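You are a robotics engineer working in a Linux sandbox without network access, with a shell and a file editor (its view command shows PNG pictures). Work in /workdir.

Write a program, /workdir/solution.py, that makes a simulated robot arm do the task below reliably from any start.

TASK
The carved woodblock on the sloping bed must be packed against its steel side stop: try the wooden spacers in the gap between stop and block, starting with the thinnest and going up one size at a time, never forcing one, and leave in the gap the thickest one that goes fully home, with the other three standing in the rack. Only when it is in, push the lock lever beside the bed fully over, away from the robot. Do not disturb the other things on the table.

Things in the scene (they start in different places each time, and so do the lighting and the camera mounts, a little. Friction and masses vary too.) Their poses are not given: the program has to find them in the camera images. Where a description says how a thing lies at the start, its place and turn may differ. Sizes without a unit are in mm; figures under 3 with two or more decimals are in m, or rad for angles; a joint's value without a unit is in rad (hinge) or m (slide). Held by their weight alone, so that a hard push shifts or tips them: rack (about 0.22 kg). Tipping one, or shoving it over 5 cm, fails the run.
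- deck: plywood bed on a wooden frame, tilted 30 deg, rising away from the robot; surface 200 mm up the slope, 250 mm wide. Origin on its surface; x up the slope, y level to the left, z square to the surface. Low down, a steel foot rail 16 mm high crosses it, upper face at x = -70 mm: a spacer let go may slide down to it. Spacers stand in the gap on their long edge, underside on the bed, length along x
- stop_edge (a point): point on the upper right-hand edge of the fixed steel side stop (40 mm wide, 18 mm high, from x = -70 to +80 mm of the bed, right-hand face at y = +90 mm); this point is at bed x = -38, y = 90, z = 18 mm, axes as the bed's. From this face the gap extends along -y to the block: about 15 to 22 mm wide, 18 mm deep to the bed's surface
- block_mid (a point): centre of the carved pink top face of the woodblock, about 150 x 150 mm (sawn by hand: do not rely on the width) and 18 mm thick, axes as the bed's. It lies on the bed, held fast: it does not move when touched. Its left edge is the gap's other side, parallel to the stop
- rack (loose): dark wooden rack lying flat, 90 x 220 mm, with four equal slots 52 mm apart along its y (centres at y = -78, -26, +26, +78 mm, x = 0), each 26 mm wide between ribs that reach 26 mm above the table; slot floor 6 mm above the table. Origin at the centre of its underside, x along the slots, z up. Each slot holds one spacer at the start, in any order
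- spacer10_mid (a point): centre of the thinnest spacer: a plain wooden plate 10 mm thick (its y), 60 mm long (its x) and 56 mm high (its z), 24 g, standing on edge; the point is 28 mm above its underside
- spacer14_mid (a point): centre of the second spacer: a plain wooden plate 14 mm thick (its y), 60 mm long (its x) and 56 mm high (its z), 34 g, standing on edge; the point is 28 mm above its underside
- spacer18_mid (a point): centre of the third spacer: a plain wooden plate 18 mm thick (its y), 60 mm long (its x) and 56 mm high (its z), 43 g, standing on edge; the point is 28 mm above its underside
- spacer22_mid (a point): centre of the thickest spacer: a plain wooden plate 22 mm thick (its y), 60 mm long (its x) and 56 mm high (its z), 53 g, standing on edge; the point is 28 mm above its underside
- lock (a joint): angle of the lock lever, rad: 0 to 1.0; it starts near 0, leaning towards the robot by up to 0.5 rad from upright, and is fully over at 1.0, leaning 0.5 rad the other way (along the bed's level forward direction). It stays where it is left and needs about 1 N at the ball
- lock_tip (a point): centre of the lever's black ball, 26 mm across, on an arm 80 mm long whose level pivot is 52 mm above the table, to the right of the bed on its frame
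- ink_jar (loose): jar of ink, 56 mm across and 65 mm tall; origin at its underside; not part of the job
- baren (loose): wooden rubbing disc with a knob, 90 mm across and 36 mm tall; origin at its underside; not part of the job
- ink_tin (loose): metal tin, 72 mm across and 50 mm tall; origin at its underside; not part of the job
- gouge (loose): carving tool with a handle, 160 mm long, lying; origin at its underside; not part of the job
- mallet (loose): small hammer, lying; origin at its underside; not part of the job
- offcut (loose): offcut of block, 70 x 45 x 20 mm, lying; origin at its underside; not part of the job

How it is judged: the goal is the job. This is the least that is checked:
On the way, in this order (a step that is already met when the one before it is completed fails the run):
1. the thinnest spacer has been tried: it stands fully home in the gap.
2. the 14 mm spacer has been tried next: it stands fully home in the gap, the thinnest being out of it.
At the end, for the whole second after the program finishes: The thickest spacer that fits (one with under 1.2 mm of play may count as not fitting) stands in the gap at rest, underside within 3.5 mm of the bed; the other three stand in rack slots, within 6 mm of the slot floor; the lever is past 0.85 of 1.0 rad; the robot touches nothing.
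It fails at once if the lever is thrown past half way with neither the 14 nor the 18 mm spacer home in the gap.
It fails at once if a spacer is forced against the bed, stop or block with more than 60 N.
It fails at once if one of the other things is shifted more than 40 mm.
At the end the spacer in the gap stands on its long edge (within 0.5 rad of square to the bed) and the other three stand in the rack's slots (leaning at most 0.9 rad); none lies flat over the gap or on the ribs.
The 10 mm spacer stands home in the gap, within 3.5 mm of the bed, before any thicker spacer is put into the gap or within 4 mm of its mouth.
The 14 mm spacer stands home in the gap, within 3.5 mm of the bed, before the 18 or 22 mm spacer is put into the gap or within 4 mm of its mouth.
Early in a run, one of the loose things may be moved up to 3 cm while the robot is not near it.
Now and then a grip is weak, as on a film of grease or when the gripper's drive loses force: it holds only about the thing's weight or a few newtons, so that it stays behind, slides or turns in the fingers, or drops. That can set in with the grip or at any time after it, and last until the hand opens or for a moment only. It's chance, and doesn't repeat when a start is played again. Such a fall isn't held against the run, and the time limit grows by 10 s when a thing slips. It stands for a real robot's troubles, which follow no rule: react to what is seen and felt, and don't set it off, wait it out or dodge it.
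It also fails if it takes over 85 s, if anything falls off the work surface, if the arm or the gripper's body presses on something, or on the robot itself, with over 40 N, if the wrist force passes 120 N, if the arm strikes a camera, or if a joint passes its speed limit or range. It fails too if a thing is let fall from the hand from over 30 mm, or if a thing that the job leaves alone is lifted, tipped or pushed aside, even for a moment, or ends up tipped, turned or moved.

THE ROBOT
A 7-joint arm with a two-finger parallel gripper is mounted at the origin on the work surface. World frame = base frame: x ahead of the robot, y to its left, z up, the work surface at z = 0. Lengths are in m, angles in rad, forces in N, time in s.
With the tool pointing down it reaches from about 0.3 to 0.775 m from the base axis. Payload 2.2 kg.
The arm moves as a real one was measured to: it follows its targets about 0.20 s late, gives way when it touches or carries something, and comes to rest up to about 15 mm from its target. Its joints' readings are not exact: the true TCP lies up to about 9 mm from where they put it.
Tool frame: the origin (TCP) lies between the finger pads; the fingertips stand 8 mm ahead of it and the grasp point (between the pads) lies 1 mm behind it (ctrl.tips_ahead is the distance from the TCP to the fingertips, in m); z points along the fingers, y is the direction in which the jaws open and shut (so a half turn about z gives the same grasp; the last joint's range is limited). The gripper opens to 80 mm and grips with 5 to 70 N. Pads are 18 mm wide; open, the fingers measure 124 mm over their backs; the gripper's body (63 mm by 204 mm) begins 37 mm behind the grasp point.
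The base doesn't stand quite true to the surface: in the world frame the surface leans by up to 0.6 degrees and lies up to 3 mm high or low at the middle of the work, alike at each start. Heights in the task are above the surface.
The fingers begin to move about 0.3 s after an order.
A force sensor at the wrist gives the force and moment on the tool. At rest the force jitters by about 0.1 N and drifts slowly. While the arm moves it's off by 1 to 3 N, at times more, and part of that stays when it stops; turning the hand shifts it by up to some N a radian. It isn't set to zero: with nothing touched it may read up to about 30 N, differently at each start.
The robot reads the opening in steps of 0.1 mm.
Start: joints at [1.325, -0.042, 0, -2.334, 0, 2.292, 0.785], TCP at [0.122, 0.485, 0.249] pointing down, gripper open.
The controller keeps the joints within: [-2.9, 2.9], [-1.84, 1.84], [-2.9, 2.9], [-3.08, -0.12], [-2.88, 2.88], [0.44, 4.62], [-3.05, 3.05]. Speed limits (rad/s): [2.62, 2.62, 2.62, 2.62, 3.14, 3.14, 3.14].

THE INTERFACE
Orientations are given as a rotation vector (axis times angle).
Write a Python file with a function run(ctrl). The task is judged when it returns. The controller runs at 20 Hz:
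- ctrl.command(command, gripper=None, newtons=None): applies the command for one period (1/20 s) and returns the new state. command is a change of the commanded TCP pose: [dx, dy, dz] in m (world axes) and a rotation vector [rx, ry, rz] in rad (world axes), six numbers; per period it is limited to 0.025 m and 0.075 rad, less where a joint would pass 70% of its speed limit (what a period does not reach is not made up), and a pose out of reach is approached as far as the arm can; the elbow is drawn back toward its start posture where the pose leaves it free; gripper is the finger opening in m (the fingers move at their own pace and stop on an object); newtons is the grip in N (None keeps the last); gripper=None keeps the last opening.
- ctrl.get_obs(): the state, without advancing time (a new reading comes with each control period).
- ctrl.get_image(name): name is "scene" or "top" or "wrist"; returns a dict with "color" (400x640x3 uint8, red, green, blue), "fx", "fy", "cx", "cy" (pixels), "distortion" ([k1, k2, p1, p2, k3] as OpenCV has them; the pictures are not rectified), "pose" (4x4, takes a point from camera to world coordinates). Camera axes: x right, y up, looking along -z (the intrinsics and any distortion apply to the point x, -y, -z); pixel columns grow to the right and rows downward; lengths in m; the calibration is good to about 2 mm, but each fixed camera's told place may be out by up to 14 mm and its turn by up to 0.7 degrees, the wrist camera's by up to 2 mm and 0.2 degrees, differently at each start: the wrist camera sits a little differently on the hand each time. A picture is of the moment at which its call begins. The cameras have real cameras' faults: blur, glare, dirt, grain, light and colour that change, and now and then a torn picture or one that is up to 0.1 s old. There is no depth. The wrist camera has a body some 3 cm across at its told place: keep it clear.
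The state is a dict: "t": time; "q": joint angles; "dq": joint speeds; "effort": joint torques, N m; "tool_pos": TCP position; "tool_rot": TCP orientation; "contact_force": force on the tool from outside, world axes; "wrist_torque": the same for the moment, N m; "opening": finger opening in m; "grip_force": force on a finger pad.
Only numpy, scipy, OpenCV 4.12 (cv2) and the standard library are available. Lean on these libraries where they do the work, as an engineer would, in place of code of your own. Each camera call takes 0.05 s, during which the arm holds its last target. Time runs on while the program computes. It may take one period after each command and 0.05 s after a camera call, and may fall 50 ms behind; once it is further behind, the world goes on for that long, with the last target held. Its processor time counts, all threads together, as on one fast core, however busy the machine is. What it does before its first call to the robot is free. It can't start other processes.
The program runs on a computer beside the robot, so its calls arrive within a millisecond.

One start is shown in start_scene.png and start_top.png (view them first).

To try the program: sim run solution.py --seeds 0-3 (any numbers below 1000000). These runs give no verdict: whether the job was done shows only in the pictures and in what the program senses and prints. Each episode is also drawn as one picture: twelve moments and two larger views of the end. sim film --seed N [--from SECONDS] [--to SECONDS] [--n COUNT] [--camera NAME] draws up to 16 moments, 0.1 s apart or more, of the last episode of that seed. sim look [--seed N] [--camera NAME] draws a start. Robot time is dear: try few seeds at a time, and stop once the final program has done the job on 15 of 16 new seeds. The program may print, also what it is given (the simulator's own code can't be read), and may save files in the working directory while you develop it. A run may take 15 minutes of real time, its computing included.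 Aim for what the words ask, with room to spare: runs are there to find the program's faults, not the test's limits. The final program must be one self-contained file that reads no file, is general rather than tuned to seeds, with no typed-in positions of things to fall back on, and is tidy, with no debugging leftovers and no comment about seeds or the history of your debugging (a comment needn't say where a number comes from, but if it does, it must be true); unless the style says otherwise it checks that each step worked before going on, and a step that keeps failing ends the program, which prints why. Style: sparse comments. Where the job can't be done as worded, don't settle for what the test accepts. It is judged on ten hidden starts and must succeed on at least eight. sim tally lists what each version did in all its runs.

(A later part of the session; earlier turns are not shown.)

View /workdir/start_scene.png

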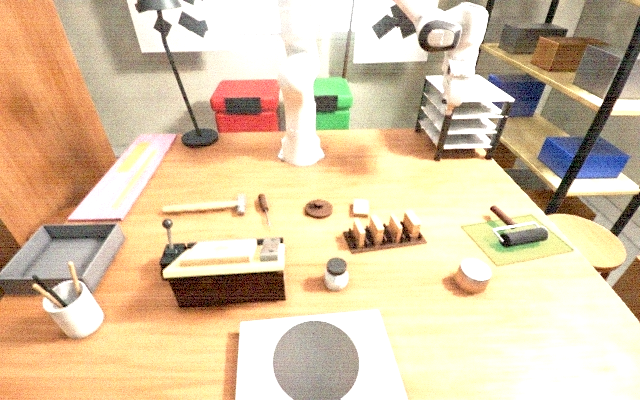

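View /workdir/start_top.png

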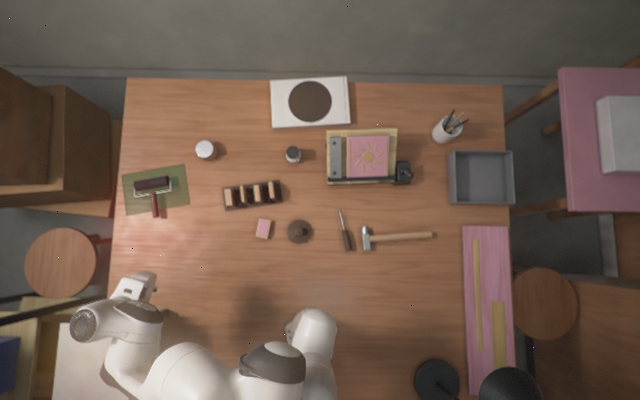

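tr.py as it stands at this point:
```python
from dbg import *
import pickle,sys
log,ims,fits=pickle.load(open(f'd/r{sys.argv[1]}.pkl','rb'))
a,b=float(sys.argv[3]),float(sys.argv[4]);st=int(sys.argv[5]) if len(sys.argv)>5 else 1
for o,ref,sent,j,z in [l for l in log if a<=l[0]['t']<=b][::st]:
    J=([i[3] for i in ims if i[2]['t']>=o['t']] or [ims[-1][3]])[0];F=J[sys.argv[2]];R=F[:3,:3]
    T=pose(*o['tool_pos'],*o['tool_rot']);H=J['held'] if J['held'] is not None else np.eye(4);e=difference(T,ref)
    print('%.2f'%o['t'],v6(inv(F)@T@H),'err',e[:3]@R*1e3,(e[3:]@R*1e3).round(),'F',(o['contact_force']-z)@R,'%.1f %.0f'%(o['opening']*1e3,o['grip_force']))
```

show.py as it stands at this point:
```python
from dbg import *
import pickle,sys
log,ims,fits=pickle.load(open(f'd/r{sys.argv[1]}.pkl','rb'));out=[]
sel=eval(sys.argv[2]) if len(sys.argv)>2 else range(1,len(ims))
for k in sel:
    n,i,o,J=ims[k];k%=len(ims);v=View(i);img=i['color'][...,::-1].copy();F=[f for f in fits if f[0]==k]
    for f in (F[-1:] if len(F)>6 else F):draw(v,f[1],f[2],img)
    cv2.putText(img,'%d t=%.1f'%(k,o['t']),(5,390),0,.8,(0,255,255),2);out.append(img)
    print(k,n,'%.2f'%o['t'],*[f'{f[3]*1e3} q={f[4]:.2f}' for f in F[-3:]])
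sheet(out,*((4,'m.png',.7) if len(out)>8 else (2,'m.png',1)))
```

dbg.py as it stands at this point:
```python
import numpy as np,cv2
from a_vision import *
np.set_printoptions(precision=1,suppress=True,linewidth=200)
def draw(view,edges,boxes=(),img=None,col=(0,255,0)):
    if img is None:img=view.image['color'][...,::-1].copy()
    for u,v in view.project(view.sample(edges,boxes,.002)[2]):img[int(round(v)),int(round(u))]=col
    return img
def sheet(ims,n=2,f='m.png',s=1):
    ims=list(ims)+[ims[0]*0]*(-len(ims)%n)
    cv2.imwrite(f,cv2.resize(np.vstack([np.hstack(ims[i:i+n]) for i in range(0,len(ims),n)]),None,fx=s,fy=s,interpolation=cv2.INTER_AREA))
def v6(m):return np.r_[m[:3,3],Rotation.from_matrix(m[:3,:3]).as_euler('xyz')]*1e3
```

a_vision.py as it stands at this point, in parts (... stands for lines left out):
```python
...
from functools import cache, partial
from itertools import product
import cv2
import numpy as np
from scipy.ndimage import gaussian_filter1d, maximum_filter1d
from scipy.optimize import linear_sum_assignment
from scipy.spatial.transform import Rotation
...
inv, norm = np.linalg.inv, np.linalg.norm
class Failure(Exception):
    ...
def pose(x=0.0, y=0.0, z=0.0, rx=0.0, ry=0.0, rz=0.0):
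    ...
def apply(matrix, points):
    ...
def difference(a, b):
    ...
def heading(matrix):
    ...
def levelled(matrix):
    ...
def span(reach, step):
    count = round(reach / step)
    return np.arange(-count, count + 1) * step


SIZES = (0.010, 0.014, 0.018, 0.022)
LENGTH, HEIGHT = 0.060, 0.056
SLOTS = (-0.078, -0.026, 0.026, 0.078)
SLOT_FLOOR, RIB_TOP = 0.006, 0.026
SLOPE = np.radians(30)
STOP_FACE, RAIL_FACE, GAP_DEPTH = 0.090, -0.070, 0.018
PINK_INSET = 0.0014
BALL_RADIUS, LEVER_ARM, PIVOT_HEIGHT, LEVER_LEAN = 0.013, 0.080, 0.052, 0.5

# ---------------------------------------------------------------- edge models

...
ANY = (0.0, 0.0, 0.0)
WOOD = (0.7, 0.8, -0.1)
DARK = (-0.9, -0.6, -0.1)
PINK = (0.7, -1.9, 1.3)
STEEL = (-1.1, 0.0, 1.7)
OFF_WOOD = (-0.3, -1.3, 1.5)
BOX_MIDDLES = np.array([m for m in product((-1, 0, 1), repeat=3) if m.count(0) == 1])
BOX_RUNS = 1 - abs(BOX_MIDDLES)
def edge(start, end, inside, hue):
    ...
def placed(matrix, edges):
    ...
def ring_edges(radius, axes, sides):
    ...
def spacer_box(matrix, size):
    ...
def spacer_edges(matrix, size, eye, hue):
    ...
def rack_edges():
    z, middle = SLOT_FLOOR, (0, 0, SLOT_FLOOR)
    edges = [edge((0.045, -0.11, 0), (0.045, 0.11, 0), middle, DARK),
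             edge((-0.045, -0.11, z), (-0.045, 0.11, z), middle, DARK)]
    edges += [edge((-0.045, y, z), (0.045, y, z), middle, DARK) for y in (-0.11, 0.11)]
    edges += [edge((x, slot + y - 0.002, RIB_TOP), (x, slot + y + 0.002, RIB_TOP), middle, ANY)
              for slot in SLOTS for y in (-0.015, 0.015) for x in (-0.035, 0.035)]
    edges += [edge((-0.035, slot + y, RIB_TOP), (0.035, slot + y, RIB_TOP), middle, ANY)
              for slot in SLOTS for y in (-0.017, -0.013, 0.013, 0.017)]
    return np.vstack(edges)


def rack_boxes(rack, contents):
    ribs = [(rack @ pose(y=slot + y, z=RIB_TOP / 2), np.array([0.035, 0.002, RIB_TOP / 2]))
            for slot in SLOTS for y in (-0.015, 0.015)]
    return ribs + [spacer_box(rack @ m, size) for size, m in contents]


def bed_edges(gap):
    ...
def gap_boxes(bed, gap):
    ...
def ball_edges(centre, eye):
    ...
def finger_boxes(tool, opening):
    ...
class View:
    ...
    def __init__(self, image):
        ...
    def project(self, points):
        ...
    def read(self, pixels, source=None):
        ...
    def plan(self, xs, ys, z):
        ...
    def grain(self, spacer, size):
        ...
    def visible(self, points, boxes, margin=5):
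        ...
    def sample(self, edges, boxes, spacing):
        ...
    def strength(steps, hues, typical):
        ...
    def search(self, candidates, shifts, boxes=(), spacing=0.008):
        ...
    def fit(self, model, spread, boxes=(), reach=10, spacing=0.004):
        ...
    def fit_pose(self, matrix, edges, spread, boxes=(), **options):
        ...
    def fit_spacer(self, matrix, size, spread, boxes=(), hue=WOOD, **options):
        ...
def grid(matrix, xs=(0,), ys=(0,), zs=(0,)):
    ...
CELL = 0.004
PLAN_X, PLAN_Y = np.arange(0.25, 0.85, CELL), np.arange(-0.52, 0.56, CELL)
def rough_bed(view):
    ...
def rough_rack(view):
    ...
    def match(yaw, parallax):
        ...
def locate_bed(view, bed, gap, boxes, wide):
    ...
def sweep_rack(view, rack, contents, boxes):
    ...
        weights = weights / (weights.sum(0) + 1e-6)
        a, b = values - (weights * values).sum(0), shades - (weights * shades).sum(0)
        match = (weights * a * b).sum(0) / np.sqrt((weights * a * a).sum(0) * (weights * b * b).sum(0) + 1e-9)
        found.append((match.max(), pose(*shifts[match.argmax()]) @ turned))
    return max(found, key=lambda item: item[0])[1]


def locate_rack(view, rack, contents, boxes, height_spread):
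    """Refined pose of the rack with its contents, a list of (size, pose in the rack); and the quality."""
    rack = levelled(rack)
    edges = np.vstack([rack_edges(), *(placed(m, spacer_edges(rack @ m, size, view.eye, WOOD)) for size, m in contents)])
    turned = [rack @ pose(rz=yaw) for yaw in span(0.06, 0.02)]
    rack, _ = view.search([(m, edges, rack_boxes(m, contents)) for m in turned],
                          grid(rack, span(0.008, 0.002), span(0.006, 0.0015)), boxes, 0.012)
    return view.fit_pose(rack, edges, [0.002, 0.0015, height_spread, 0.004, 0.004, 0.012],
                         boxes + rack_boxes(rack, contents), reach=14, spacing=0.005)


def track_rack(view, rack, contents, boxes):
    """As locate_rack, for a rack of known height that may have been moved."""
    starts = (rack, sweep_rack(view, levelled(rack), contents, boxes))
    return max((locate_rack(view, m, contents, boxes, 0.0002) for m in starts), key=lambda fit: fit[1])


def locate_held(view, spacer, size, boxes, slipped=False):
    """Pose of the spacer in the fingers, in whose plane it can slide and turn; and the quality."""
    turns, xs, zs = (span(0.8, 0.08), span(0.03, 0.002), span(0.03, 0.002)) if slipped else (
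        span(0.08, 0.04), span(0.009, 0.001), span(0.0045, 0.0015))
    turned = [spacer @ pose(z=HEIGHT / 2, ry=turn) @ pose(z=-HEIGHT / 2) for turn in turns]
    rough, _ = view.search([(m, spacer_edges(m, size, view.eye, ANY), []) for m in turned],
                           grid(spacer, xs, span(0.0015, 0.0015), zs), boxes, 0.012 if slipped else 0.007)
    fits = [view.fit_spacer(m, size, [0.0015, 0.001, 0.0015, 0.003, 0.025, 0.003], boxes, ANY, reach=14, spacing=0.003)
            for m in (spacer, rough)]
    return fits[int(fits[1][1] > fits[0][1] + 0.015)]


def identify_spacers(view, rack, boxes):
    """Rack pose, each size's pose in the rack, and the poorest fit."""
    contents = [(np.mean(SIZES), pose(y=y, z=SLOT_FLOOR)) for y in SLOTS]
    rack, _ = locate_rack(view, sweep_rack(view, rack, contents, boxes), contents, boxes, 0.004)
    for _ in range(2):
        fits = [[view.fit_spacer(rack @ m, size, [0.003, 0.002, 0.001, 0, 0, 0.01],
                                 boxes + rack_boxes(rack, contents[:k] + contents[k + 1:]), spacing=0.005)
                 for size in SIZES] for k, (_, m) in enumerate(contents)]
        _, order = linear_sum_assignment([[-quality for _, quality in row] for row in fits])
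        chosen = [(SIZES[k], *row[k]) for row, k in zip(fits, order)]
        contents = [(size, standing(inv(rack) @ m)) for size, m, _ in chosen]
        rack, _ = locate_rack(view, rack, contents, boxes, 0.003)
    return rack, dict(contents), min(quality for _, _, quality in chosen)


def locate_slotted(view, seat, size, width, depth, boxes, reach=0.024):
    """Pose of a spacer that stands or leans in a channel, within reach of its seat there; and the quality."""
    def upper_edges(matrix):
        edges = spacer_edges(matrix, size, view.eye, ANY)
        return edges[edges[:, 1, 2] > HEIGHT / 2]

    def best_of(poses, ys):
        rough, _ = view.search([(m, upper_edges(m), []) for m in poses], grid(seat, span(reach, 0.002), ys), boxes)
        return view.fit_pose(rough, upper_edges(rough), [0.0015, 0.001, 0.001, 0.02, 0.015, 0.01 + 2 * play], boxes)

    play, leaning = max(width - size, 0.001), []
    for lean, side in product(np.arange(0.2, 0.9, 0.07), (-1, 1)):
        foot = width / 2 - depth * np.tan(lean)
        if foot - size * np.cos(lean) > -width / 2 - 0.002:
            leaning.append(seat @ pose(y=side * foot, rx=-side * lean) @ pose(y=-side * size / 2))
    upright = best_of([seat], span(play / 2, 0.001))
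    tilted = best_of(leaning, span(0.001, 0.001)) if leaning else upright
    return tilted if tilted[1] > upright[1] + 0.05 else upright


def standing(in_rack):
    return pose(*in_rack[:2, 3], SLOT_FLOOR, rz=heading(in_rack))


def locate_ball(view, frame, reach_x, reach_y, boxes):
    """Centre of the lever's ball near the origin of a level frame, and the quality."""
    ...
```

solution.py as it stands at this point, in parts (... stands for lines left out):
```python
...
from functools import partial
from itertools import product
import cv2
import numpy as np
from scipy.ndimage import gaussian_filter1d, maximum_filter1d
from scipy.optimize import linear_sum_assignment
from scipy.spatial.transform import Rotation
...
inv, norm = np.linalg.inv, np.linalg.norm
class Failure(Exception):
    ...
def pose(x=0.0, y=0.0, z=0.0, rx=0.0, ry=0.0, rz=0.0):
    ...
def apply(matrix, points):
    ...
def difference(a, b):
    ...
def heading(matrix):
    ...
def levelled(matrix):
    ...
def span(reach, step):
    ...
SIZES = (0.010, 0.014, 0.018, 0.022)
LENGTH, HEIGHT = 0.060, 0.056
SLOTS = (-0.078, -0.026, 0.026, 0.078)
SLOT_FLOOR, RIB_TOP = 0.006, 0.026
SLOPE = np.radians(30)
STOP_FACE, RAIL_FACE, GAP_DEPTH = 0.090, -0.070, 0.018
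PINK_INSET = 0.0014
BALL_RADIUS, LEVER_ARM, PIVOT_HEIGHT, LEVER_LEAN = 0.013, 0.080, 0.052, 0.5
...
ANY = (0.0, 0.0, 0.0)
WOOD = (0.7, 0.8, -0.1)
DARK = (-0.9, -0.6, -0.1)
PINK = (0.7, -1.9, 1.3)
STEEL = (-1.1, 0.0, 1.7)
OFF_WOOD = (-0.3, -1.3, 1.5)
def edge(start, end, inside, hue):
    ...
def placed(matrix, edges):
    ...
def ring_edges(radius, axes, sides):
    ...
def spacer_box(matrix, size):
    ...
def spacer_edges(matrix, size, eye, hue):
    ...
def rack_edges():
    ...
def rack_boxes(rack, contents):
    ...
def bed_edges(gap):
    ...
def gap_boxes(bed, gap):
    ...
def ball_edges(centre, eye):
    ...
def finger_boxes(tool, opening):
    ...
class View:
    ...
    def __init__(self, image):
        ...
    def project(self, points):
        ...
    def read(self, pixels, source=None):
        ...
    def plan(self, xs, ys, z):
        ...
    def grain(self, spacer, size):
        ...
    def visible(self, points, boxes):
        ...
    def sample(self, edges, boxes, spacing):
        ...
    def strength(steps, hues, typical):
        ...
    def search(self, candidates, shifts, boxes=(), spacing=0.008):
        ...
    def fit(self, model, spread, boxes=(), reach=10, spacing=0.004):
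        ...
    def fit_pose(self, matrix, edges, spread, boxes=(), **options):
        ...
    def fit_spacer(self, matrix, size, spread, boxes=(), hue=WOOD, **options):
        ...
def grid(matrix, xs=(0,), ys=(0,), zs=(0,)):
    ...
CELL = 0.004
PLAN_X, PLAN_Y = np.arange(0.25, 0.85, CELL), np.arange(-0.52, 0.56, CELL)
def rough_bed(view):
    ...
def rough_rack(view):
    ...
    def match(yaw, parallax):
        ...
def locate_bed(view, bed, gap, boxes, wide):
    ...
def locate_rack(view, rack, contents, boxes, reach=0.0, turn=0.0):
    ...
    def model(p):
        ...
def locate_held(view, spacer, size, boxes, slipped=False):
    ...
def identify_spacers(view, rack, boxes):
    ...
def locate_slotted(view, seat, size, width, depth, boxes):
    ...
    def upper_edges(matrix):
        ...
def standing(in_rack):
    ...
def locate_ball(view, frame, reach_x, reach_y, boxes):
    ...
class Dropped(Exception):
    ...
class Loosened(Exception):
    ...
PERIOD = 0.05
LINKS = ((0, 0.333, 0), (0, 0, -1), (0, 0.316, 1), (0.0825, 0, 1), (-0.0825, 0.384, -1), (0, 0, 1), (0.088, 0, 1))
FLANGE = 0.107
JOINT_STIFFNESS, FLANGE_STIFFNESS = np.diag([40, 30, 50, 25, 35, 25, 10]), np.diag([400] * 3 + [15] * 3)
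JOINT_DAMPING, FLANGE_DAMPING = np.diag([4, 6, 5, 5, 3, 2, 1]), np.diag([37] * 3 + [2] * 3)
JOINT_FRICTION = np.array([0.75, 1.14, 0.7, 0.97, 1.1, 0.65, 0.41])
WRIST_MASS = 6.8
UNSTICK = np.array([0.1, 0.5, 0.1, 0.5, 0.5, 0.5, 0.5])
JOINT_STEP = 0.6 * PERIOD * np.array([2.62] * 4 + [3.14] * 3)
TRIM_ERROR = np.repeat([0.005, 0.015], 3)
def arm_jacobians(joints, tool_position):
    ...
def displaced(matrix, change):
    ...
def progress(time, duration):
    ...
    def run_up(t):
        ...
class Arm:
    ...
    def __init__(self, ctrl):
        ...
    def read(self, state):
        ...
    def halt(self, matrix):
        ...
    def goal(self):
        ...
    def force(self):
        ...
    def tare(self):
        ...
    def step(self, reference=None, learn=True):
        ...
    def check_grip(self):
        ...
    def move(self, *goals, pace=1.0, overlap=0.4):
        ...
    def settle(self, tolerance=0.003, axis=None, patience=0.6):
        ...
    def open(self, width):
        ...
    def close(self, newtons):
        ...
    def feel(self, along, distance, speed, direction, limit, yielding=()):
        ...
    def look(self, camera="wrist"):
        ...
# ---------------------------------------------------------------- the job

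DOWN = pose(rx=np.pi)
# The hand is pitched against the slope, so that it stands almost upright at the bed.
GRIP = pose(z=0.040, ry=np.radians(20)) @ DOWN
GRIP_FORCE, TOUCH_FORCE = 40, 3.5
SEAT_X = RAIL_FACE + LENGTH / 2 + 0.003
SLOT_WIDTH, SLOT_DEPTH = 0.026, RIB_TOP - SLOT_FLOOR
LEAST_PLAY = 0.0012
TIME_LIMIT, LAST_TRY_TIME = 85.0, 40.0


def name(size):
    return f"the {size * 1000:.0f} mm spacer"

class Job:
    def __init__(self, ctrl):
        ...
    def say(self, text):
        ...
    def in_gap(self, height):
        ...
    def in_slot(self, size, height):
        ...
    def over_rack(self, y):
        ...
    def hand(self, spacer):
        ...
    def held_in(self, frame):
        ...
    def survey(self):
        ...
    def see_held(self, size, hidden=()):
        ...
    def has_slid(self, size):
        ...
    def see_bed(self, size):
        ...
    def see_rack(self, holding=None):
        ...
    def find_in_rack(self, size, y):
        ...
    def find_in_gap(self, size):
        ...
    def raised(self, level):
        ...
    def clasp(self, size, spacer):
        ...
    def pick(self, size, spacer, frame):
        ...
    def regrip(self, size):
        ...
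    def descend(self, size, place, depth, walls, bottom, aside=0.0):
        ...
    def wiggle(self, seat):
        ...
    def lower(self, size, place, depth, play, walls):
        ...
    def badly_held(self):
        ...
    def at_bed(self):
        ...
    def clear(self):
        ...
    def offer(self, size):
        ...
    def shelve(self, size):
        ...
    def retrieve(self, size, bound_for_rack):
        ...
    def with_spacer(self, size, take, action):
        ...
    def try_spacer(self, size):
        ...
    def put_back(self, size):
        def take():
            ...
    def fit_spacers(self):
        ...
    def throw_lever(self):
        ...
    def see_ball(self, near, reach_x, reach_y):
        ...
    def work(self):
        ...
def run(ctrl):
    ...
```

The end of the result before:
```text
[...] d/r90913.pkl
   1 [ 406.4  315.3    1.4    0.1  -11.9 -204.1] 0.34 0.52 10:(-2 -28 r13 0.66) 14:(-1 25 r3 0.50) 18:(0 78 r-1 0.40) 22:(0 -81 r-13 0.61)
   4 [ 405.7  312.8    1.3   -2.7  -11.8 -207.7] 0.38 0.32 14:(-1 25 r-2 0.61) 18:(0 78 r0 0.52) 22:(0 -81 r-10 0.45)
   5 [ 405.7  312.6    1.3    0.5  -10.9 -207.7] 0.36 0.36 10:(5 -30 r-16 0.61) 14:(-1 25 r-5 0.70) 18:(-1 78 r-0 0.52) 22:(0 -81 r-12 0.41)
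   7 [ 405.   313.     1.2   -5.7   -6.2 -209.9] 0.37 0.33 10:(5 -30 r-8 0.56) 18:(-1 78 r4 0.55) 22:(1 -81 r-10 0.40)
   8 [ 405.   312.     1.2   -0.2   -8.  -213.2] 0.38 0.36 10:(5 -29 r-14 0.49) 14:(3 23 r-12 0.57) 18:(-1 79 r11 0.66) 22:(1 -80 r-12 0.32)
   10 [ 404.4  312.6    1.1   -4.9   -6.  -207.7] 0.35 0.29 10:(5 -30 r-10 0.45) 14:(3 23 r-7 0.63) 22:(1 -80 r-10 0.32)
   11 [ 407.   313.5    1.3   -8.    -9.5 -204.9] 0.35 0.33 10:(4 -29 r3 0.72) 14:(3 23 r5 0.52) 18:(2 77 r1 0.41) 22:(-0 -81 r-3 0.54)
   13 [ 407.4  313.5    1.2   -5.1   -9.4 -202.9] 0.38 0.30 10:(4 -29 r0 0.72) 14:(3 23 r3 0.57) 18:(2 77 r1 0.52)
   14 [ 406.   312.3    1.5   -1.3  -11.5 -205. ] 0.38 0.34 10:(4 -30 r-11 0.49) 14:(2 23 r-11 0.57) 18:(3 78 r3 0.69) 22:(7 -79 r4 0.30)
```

```bash
cd /workdir; sim film --seed 6 --from 18.4 --to 25.9 --n 16 --camera top; cp pics/$(ls -t pics | head -1) m2.png; python3 tr.py 85033 rack 18.4 19.6 2;  python3 show.py 85033 "[5,6,10,12]"
```

View /workdir/m2.png

View /workdir/m.png

```text
picture: /workdir/pics/part_1_6.png
18.43 [-1.8 76.8 71.4  3.1 -8.9 -0.7] err [ 2.7  2.  -0.3] [ 3. -2. -1.] F [0.2 2.6 1.9] 13.8 40
18.52 [ -3.8  63.4  84.7  -0.5 -13.5  -0.9] err [ 2.2  1.3 -2.4] [-1. 10. -2.] F [0.3 3.4 2.3] 13.8 40
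18.62 [ -5.1  43.5  89.3  -3.3 -28.3  -1.9] err [ 3.3  4.6 -4.3] [-4. 28. -4.] F [1.8 0.7 0.3] 13.8 40
18.73 [ -5.8  21.5  90.5  -2.7 -54.8  -2.9] err [ 5.8 15.5 -6. ] [-4. 47. -8.] F [0.4 1.8 1.7] 13.8 40
18.82 [ -7.2  -2.6  92.7  -3.1 -89.3  -1.4] err [ 8.2 31.1 -7.2] [-5. 68. -9.] F [ 0.   1.9 -0.1] 13.8 40
18.93 [  -9.   -29.3   96.8   -4.  -131.8    2.1] err [10.1 45.8 -6.9] [-6. 83. -8.] F [-1.3  0.9  1. ] 13.8 40
19.02 [ -11.   -60.4  101.6   -4.7 -181.4    6.2] err [11.6 56.3 -5.9] [-7. 91. -7.] F [-0.7  2.9  1.4] 13.8 40
19.12 [ -13.   -97.4  106.3   -4.7 -236.9    9.8] err [12.8 60.7 -5.2] [-7. 94. -6.] F [-2.2  0.2  1.4] 13.8 40
19.23 [ -15.1 -141.1  110.8   -3.7 -299.4   12.7] err [13.6 57.1 -4.7] [-6. 87. -6.] F [-2.7  1.  -1.1] 13.8 40
19.32 [ -17.6 -190.8  115.3   -2.1 -370.7   16.1] err [12.8 41.4 -4. ] [-4. 64. -4.] F [ 0.1  0.6 -0.5] 13.8 40
19.43 [ -21.2 -243.6  120.2   -5.2 -447.3   25.6] err [ 9.7 13.2 -2.4] [-6. 21.  2.] F [ 0.1 -2.8  3. ] 13.8 40
19.52 [ -30.9 -280.1  121.    -9.7 -474.8   22.4] err [-0.  -9.1 -1.7] [-9. 13. -4.] F [-2.9 -5.6  2.1] 13.8 40
5 wrist 12.47 [ -0.3  -0.4   0.8   0.  -31.2  -0.2] q=0.54 [ -0.9  -0.3  -1.4  -1.1 -21.2  -0.1] q=0.54 [-2.7 -1.3 -2.6 -6.2 -1.9 28.8 -0.2  0.3  0.1  0.3 -0.4 -0.1] q=0.41
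6 wrist 14.93
10 wrist 25.68 [ -0.3  -0.2   1.3   1.3 -22.2  -0.8] q=0.52 [ -0.1  -0.   -1.1   0.7 -13.3  -0.7] q=0.52 [-1.2  0.7 -0.7 -2.2  0.5 14.4 -0.   0.   1.1  0.1 -1.4  0.1] q=0.29
12 wrist 30.18 [-0.  -0.  -0.1  1.6 -1.4 -0.6] q=0.55 [-0.  -0.  -0.1  1.6 -1.4 -0.6] q=0.55 [ 0.9  2.1  1.8 -0.8 -6.4  3.  -0.4  0.  -0.1  0.6 -0.6 -0.3] q=0.30
```

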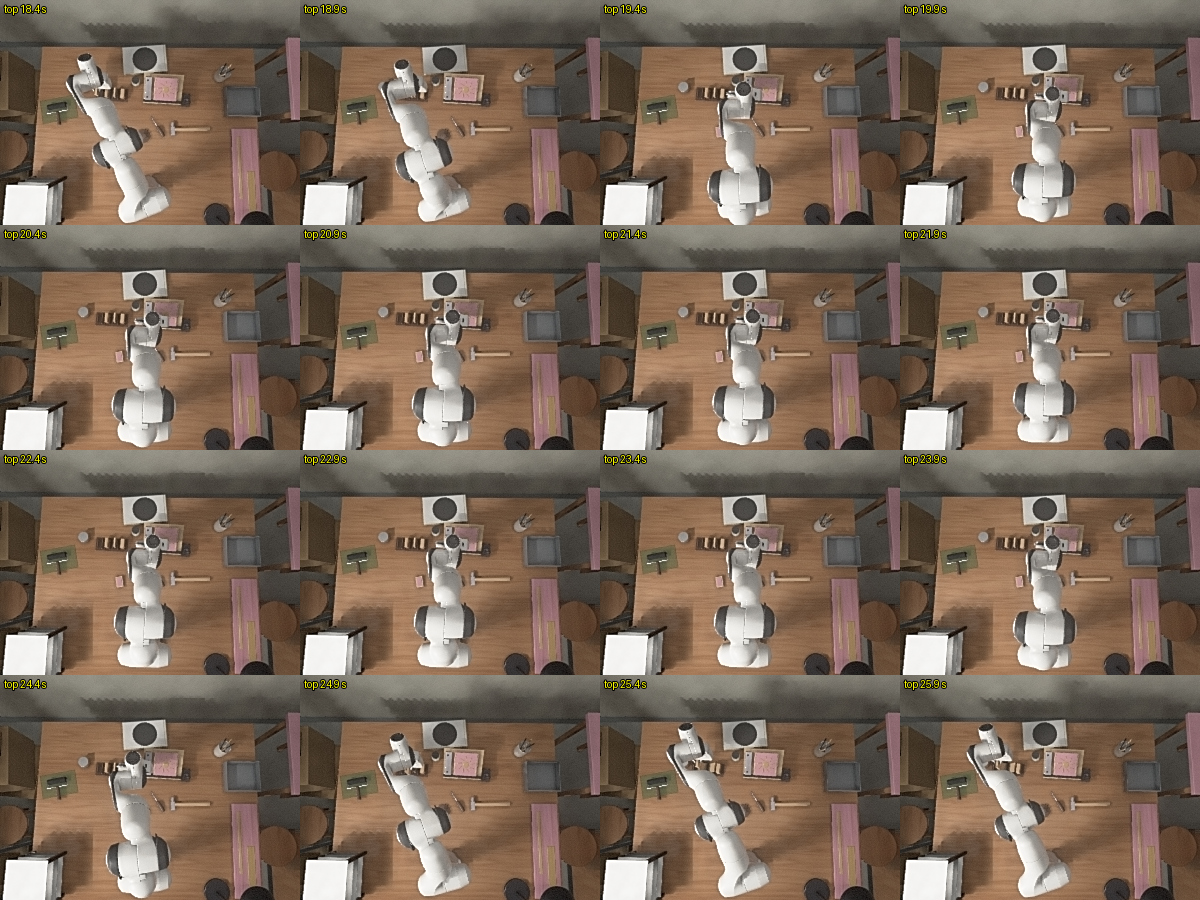

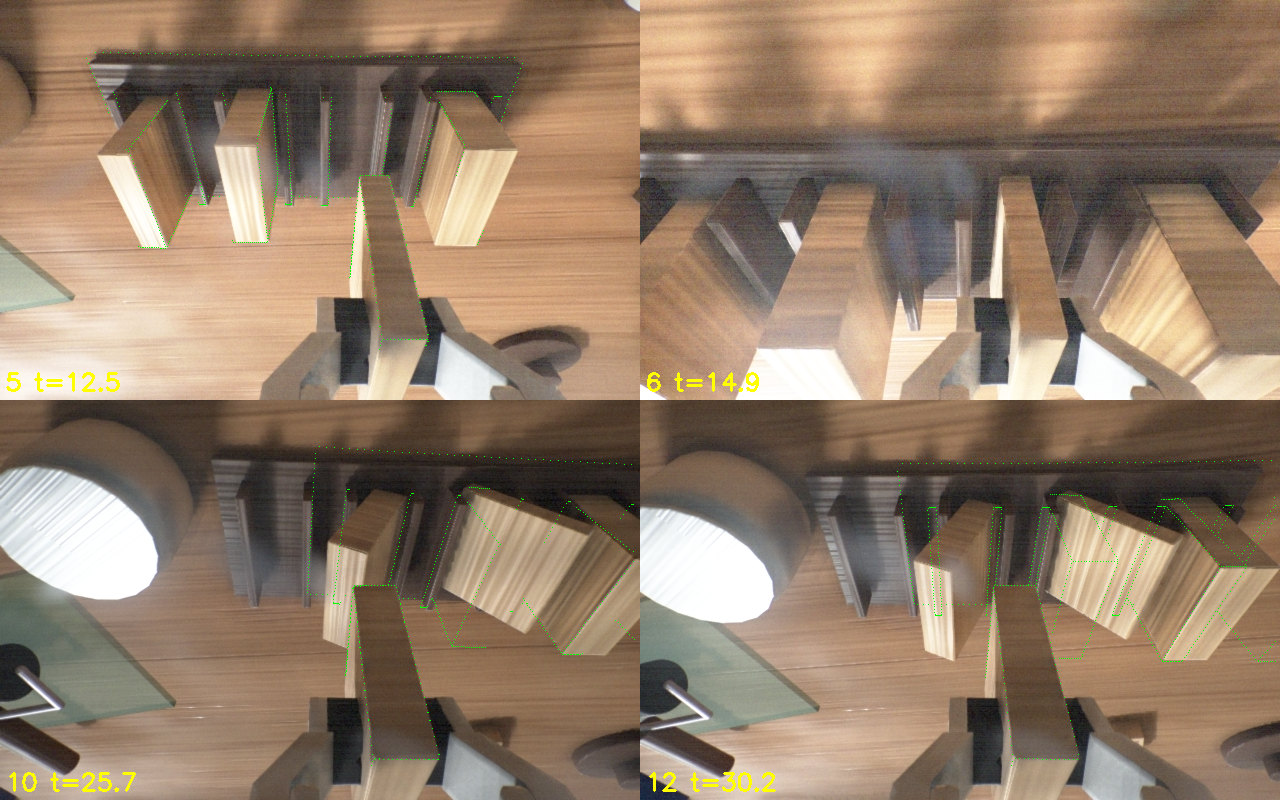

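```bash
cd /workdir; python3 - <<'E'
s=open('a_vision.py').read()
s=s.replace("DARK = (","LIGHT = (0.9, 0.9, 0.9)\nDARK = (")
a=s.index("    edges += [edge((x, slot + y - 0.002");b=s.index("def rack_boxes")
s=s[:a]+'''    for rib in RIBS:
        edges += [edge((-0.035, y, RIB_TOP), (0.035, y, RIB_TOP), (0, rib, RIB_TOP), LIGHT)
                  for y in (rib - 0.002, rib + 0.002)]
        edges += [edge((x, rib - 0.002, height), (x, rib + 0.002, height), middle, ANY)
                  for x, height in ((-0.035, RIB_TOP), (0.035, z))]
    return np.vstack(edges)


'''+s[b:]
s=s.replace('''[(rack @ pose(y=slot + y, z=RIB_TOP / 2), np.array([0.035, 0.002, RIB_TOP / 2]))
            for slot in SLOTS for y in (-0.015, 0.015)]''','''[(rack @ pose(y=y, z=RIB_TOP / 2), np.array([0.035, 0.002, RIB_TOP / 2])) for y in RIBS]''')
s=s.replace("SLOT_FLOOR, RIB_TOP =","RIBS = [slot + y for slot in SLOTS for y in (-0.015, 0.015)]\nSLOT_FLOOR, RIB_TOP =").replace("SLOPE = np","SLOT_WIDTH, SLOT_DEPTH = 0.026, RIB_TOP - SLOT_FLOOR\nSLOPE = np")
a=s.index('def locate_rack');b=s.index('def locate_held')
s=s[:a]+'''def locate_rack(view, rack, contents, boxes, level_known=True):
    """Refined pose of the rack with its contents, a list of (size, pose in the rack); and the quality."""
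    plates = [placed(m, spacer_edges(rack @ m, size, view.eye, WOOD)) for size, m in contents]
    edges, turned = np.vstack([rack_edges(), *plates]), [rack @ pose(rz=yaw) for yaw in span(0.06, 0.02)]
    rack, _ = view.search([(m, edges, rack_boxes(m, contents)) for m in turned],
                          grid(rack, span(0.008, 0.002), span(0.006, 0.0015)), boxes, 0.012)

    def model(p):
        shifted = (placed(pose(*shift), plate) for shift, plate in zip(p[6:].reshape(-1, 2), plates))
        return placed(rack @ pose(*p[:6]), np.vstack([rack_edges(), *shifted]))

    level = [0.0001, 0.0003, 0.0003] if level_known else [0.003, 0.004, 0.004]
    x, quality = view.fit(model, [0.002, 0.0015, *level, 0.012] + [0.002, 0.0008] * len(plates),
                          boxes + rack_boxes(rack, contents), reach=14, spacing=0.006)
    return rack @ pose(*x[:6]), quality


def track_rack(view, rack, contents, boxes):
    """Poses of a rack that may have been moved and of its contents, which may have toppled.

    Also returns the quality of the fit, and the sizes that were clearly seen.
    """
    starts = (rack, sweep_rack(view, rack, contents, boxes))
    found, quality = max((locate_rack(view, m, contents, boxes) for m in starts), key=lambda fit: fit[1])
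    moved, seen = norm((found - rack)[:3, 3]) > 0.005 or quality < 0.34, set()
    for _ in range(2 if moved else 1):
        contents, seen = list(contents), set()
        for k, (size, old) in enumerate(contents):
            seat = found @ pose(0 if moved else old[0, 3], nearest_slot(old), SLOT_FLOOR)
            others = rack_boxes(found, contents[:k] + contents[k + 1:])
            spacer, fit = locate_slotted(view, seat, size, SLOT_WIDTH, SLOT_DEPTH, boxes + others,
                                         0.03 if moved else 0.008)
            if fit > 0.36:
                contents[k] = size, inv(found) @ spacer
                seen.add(size)
        if moved:
            refined, quality = locate_rack(view, found, contents, boxes)
            found, contents = refined, [(size, inv(refined) @ found @ m) for size, m in contents]
    return found, dict(contents), quality, seen


'''+s[b:]
a=s.index('def identify_spacers');b=s.index('def locate_slotted')
s=s[:a]+'''def identify_spacers(view, rack, boxes):
    """Rack pose, each size's pose in the rack, and the poorest fit."""
    homes = [pose(y=y, z=SLOT_FLOOR) for y in SLOTS]
    contents = [(np.mean(SIZES), m) for m in homes]
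    rack, _ = locate_rack(view, sweep_rack(view, rack, contents, boxes), contents, boxes, level_known=False)
    for _ in range(2):
        fits = [[view.fit_spacer(rack @ m, size, [0.003, 0.002, 0.001, 0, 0, 0.01],
                                 boxes + rack_boxes(rack, contents[:k] + contents[k + 1:]), spacing=0.005)
                 for size in SIZES] for k, m in enumerate(homes)]
        _, order = linear_sum_assignment([[-quality for _, quality in row] for row in fits])
        contents = [(SIZES[k], m) for k, m in zip(order, homes)]
        rack, _ = locate_rack(view, levelled(rack), contents, boxes, level_known=False)
    chosen = [(SIZES[k], *row[k]) for row, k in zip(fits, order)]
    return rack, {size: standing(inv(rack) @ m) for size, m, _ in chosen}, min(fit for _, _, fit in chosen)


'''+s[b:]
s=s.replace("def standing(","def nearest_slot(in_rack):\n    return min(SLOTS, key=lambda y: abs(y - in_rack[1, 3]))\n\n\ndef standing(")
open('a_vision.py','w').write(s)
E
cat > t7.py <<'E'
from dbg import *
import pickle,glob,time
out=[]
for f in sorted(glob.glob('d/r*.pkl')):
    log,ims,fits=pickle.load(open(f,'rb'));print(f)
    for k,(n,i,o,J) in enumerate(ims[:-1]):
        if not [x for x in fits if x[0]==k and len(x[3])>=12]:continue
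        v=View(i);T=pose(*o['tool_pos'],*o['tool_rot']);b=finger_boxes(T,o['opening']);t=time.process_time()
        if o['grip_force']>1:b.append(spacer_box(T@ims[k+1][3]['held'],o['opening']+.003))
        if k==1:R,S,q=identify_spacers(v,rough_rack(View(ims[0][1])),b);seen=SIZES
        else:R,S,q,seen=track_rack(v,R,[(s,S.get(s,m)) for s,m in J['stored'].items()],b)
        print('  ',k,v6(R),'%.2f %.2f'%(q,time.process_time()-t),*['%d%s(%.0f %.0f r%.0f)'%(s*1e3+.1,':' if s in seen else '?',*v6(S[s])[[0,1,3]]) for s in sorted(S)])
E
OMP_NUM_THREADS=1 python3 t7.py
```

```text
d/r02745.pkl
   1 [551.  215.9   5.5  -3.2  -7.2 195.2] 0.56 0.46 10:(0 78 r0) 14:(-4 -28 r0) 18:(2 27 r0) 22:(-4 -79 r0)
   5 [549.9 215.2   5.5  -3.3  -7.3 195.6] 0.34 0.39 14:(-4 -29 r-10) 18:(4 26 r-9) 22?(-4 -79 r0)
   11 [551.2 216.4   5.4  -3.3  -7.3 195.4] 0.44 0.27 10:(3 76 r-8) 18:(2 27 r-6) 22:(-4 -80 r-4)
   16 [550.6 214.7   5.4  -3.3  -7.3 194.2] 0.38 0.31 10:(3 77 r-13) 14:(3 -30 r-15) 22:(-4 -80 r-9)
   20 [552.4 212.    5.3  -3.5  -7.3 202.8] 0.44 0.28 10:(5 75 r-24) 14:(2 -28 r-13) 18:(3 24 r-26)
   23 [551.4 213.3   5.3  -3.4  -7.4 198.7] 0.38 0.30 10:(4 76 r-14) 14:(4 -29 r-19) 18:(1 24 r-9)
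d/r07537.pkl
   1 [413.1 324.7   4.6   0.1  -9.  -24. ] 0.62 0.43 10:(1 -80 r0) 14:(-1 26 r0) 18:(1 -27 r0) 22:(-0 77 r0)
   4 [415.3 321.6   4.4   0.1  -9.  -25.5] 0.50 0.28 14:(-2 26 r-10) 18:(-1 -26 r-5) 22:(-0 77 r-12)
   5 [414.8 322.4   4.4  -0.   -9.1 -22.1] 0.56 0.34 10:(4 -79 r-10) 14:(-2 26 r-11) 18:(-0 -27 r-2) 22:(-1 78 r-0)
   7 [414.6 322.7   4.3  -0.   -9.1 -26.6] 0.57 0.31 10:(5 -79 r-10) 18:(0 -26 r-0) 22:(-1 77 r-3)
   8 [417.5 322.2   4.3  -0.   -9.2 -28.4] 0.55 0.36 10:(2 -79 r-10) 14:(2 25 r-4) 18:(-3 -27 r-4) 22:(-4 77 r-5)
d/r11956.pkl
   1 [ 459.8  240.4    5.    -2.8  -11.9 -133.8] 0.49 0.44 10:(1 28 r0) 14:(0 -80 r0) 18:(-0 79 r0) 22:(-1 -26 r0)
   5 [ 459.5  238.7    4.9   -2.8  -12.  -136. ] 0.50 0.25 14:(1 -79 r-2) 18:(-0 79 r-4) 22:(-1 -27 r-4)
   10 [ 459.9  237.5    4.8   -2.8  -12.  -136.8] 0.48 0.25 10:(4 25 r-10) 18:(1 78 r-22) 22:(-1 -26 r-12)
   14 [ 459.   239.2    4.8   -2.9  -12.  -130.6] 0.50 0.19 10:(3 24 r-7) 14?(1 -77 r0) 22:(-1 -26 r-0)
   16 [ 459.3  238.2    4.8   -2.7  -12.1 -146.3] 0.46 0.28 10:(3 26 r10) 14:(3 -78 r-1) 22:(-1 -27 r-3)
d/r22325.pkl
   1 [544.  133.8   4.2  -4.1  -6.5 164.7] 0.43 0.46 10:(1 27 r0) 14:(-1 -78 r0) 18:(0 77 r0) 22:(-3 -27 r0)
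   5 [543.1 132.9   4.2  -4.2  -6.5 160.4] 0.45 0.24 14:(-1 -79 r-14) 18:(0 77 r-15) 22:(-2 -27 r-17)
   10 [544.1 131.7   4.2  -4.2  -6.5 167.5] 0.44 0.28 10:(3 24 r-10) 18:(2 76 r-26) 22:(-2 -26 r-18)
   14 [542.4 132.3   4.2  -4.2  -6.6 163.6] 0.49 0.24 10:(3 23 r-21) 14?(1 -78 r0) 22:(-1 -26 r-17)
   17 [543.4 132.9   4.3  -4.2  -6.6 162.3] 0.44 0.30 10:(3 24 r-11) 14:(1 -81 r-18) 22:(-2 -27 r-11)
d/r34511.pkl
   1 [ 492.9  298.7    2.5   -2.1  -10.6 -130.8] 0.46 0.39 10:(-2 -26 r0) 14:(2 -78 r0) 18:(2 27 r0) 22:(2 79 r0)
   6 [ 492.2  297.7    2.4   -2.1  -10.7 -131.4] 0.42 0.26 14:(2 -79 r-8) 18:(2 26 r-4) 22:(2 78 r-1)
   10 [ 492.3  297.1    2.4   -2.2  -10.7 -128.9] 0.46 0.25 10:(3 -26 r-6) 18:(3 27 r-4) 22:(4 77 r-12)
   15 [ 492.   297.8    2.4   -2.2  -10.8 -123.6] 0.44 0.26 10:(3 -27 r-9) 14:(3 -78 r-4) 22:(3 79 r-5)
   21 [ 491.3  298.6    2.4   -2.1  -10.8 -133.7] 0.49 0.20 10:(3 -27 r-4) 14?(3 -78 r-4) 18:(3 24 r-9)
   24 [ 491.2  298.3    2.4   -2.1  -10.9 -134.9] 0.47 0.24 10:(3 -27 r-4) 14:(3 -81 r-2) 18:(3 24 r-8)
d/r49344.pkl
   1 [ 586.2  139.8    3.3   -2.    -9.4 -199.6] 0.60 0.44 10:(-1 79 r0) 14:(-3 -28 r0) 18:(-4 -78 r0) 22:(2 27 r0)
   5 [ 583.8  139.1    3.2   -2.    -9.5 -203.5] 0.42 0.22 14:(-3 -29 r-10) 18:(4 -84 r-562) 22:(2 25 r-14)
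   9 [ 585.3  137.4    3.2   -2.2   -9.5 -193.3] 0.42 0.27 10:(2 78 r-8) 18:(-5 -77 r-3) 22:(2 28 r-6)
   14 [ 585.7  136.9    3.1   -2.3   -9.5 -190.3] 0.52 0.24 10:(4 76 r-20) 14:(1 -25 r-9) 22:(3 28 r-14)
   18 [ 584.7  138.4    3.2   -2.3   -9.6 -191. ] 0.44 0.24 10:(2 78 r-5) 14:(3 -27 r-1) 18:(3 -79 r-5)
   21 [ 585.6  138.6    3.1   -2.3   -9.6 -195.2] 0.46 0.27 10:(2 77 r-7) 14:(4 -27 r-18) 18:(3 -80 r-6)
d/r56409.pkl
   1 [522.1 164.3   5.3  -3.8  -8.6 162.7] 0.48 0.41 10:(1 -79 r0) 14:(-1 27 r0) 18:(1 79 r0) 22:(-3 -27 r0)
   5 [522.6 162.9   5.2  -3.9  -8.6 160.5] 0.43 0.24 14:(0 25 r-24) 18:(3 76 r-35) 22:(-3 -27 r-17)
   9 [521.9 164.3   5.2  -3.8  -8.7 155.7] 0.46 0.23 10:(4 -82 r-16) 18:(1 78 r-16) 22:(-2 -28 r-10)
   14 [521.6 164.6   5.3  -3.8  -8.7 151. ] 0.49 0.20 10:(2 -78 r-494) 14:(2 22 r-16) 22:(-2 -28 r-11)
   18 [522.6 163.9   5.2  -3.9  -8.7 155.7] 0.39 0.26 10:(4 -82 r-18) 14:(2 23 r-12) 18:(5 76 r-21)
   21 [521.9 164.1   5.2  -3.9  -8.8 152.8] 0.49 0.25 10:(4 -82 r-16) 14:(3 23 r-19) 18:(4 77 r-14)
d/r66638.pkl
   1 [485.5 230.6   5.8  -3.1  -9.5 -55.1] 0.42 0.44 10:(1 26 r0) 14:(-4 -79 r0) 18:(-2 79 r0) 22:(-3 -27 r0)
   5 [485.7 230.8   5.7  -3.   -9.5 -57.8] 0.43 0.23 14:(-4 -80 r-4) 18:(-2 77 r-11) 22:(-3 -29 r-5)
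   10 [487.7 228.6   5.7  -3.1  -9.5 -52.5] 0.41 0.22 10:(3 24 r-9) 18:(-1 75 r-23) 22:(-5 -28 r-10)
   14 [485.  229.6   5.7  -3.1  -9.6 -53.1] 0.45 0.21 10:(4 24 r-17) 14?(0 -78 r0) 22:(-3 -27 r-3)
   17 [486.3 229.4   5.7  -3.1  -9.6 -56.5] 0.45 0.25 10:(3 24 r-11) 14:(4 -80 r-5) 22:(-4 -28 r-13)
d/r74050.pkl
   1 [ 532.3  165.9    5.1   -3.4   -7.7 -150.4] 0.52 0.42 10:(-4 27 r0) 14:(-1 -26 r0) 18:(3 -79 r0) 22:(-1 79 r0)
   5 [ 531.2  164.6    5.    -3.4   -7.8 -155. ] 0.48 0.23 14:(0 -26 r-8) 18:(3 -79 r-3) 22:(-0 79 r-13)
   9 [ 531.6  164.5    5.    -3.4   -7.8 -153.9] 0.47 0.28 10:(3 25 r-9) 18:(3 -79 r-8) 22:(0 79 r-13)
   14 [ 532.1  163.7    4.9   -3.5   -7.8 -152.9] 0.47 0.23 10:(3 24 r-11) 14:(4 -27 r-11) 22:(1 77 r-22)
   21 [ 530.2  165.2    5.    -3.5   -7.8 -157.3] 0.51 0.23 10:(3 24 r-15) 14:(4 -28 r-9) 18?(1 -77 r0)
   23 [ 529.7  163.3    5.    -3.4   -7.9 -167.1] 0.54 0.25 10:(3 24 r-14) 14:(4 -28 r-8) 18:(-1 -83 r-565)
   26 [ 531.   163.2    5.    -3.5   -7.9 -166.5] 0.37 0.34 10:(3 24 r-9) 14:(4 -28 r-11) 18:(2 -80 r-3)
d/r85033.pkl
   1 [614.2 239.1   8.1  -4.6 -11.7 -63.9] 0.43 0.44 10:(1 -28 r0) 14:(-4 79 r0) 18:(0 27 r0) 22:(-0 -80 r0)
   5 [616.8 237.8   8.1  -4.6 -11.8 -63.4] 0.44 0.30 14:(-5 78 r-12) 18:(-1 27 r-8) 22:(-2 -80 r-13)
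   10 [ 616.   236.2    8.1   -3.8  -12.  -127.8] 0.29 0.42 10?(0 -26 r-0) 18?(-2 27 r-8) 22?(-2 -80 r-13)
   12 [ 620.1  274.     7.9   -4.   -12.  -113.2] 0.49 0.47 10:(6 -16 r773) 18:(2 20 r-464) 22:(-0 -80 r-16)
   14 [ 622.4  289.1    7.8   -3.9  -12.1 -116.6] 0.49 0.47 10:(5 -16 r768) 18:(1 20 r-464) 22:(-1 -81 r-15)
d/r90913.pkl
   1 [ 407.9  313.     3.1    1.6   -8.8 -189.9] 0.34 0.58 10:(-4 -26 r0) 14:(-2 27 r0) 18:(-0 79 r0) 22:(-3 -78 r0)
   4 [ 407.9  310.2    3.     1.6   -8.8 -188.7] 0.43 0.34 14:(-2 27 r-9) 18:(-0 79 r-9) 22:(-3 -78 r-11)
   5 [ 407.4  310.3    3.     1.6   -8.9 -192.7] 0.45 0.39 10:(3 -27 r-14) 14:(-2 27 r-6) 18:(-0 79 r-7) 22:(-2 -78 r-17)
   7 [ 407.1  310.7    3.     1.5   -8.9 -190.1] 0.41 0.33 10:(3 -27 r-13) 18:(-0 79 r-7) 22:(-2 -78 r-11)
   8 [ 406.7  310.7    3.     1.5   -8.9 -193.4] 0.45 0.38 10:(3 -27 r-12) 14:(3 25 r-12) 18:(0 80 r9) 22?(-2 -78 r-11)
   10 [ 406.8  311.7    3.     1.5   -9.  -188.5] 0.41 0.34 10:(4 -28 r-8) 14:(2 24 r-10) 22?(-2 -78 r-11)
   11 [ 408.1  311.2    2.9    1.4   -9.  -188. ] 0.39 0.39 10:(3 -27 r-6) 14:(3 25 r-3) 18:(4 77 r-15) 22:(-3 -79 r-16)
   13 [ 408.1  310.7    2.9    1.4   -9.  -188.5] 0.44 0.38 10:(3 -27 r-7) 14:(3 25 r-6) 18:(4 78 r-11)
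   14 [ 407.1  310.9    2.9    1.5   -9.  -193. ] 0.43 0.38 10:(3 -28 r-11) 14:(2 24 r-11) 18:(3 79 r-0) 22?(1 -79 r0)
```

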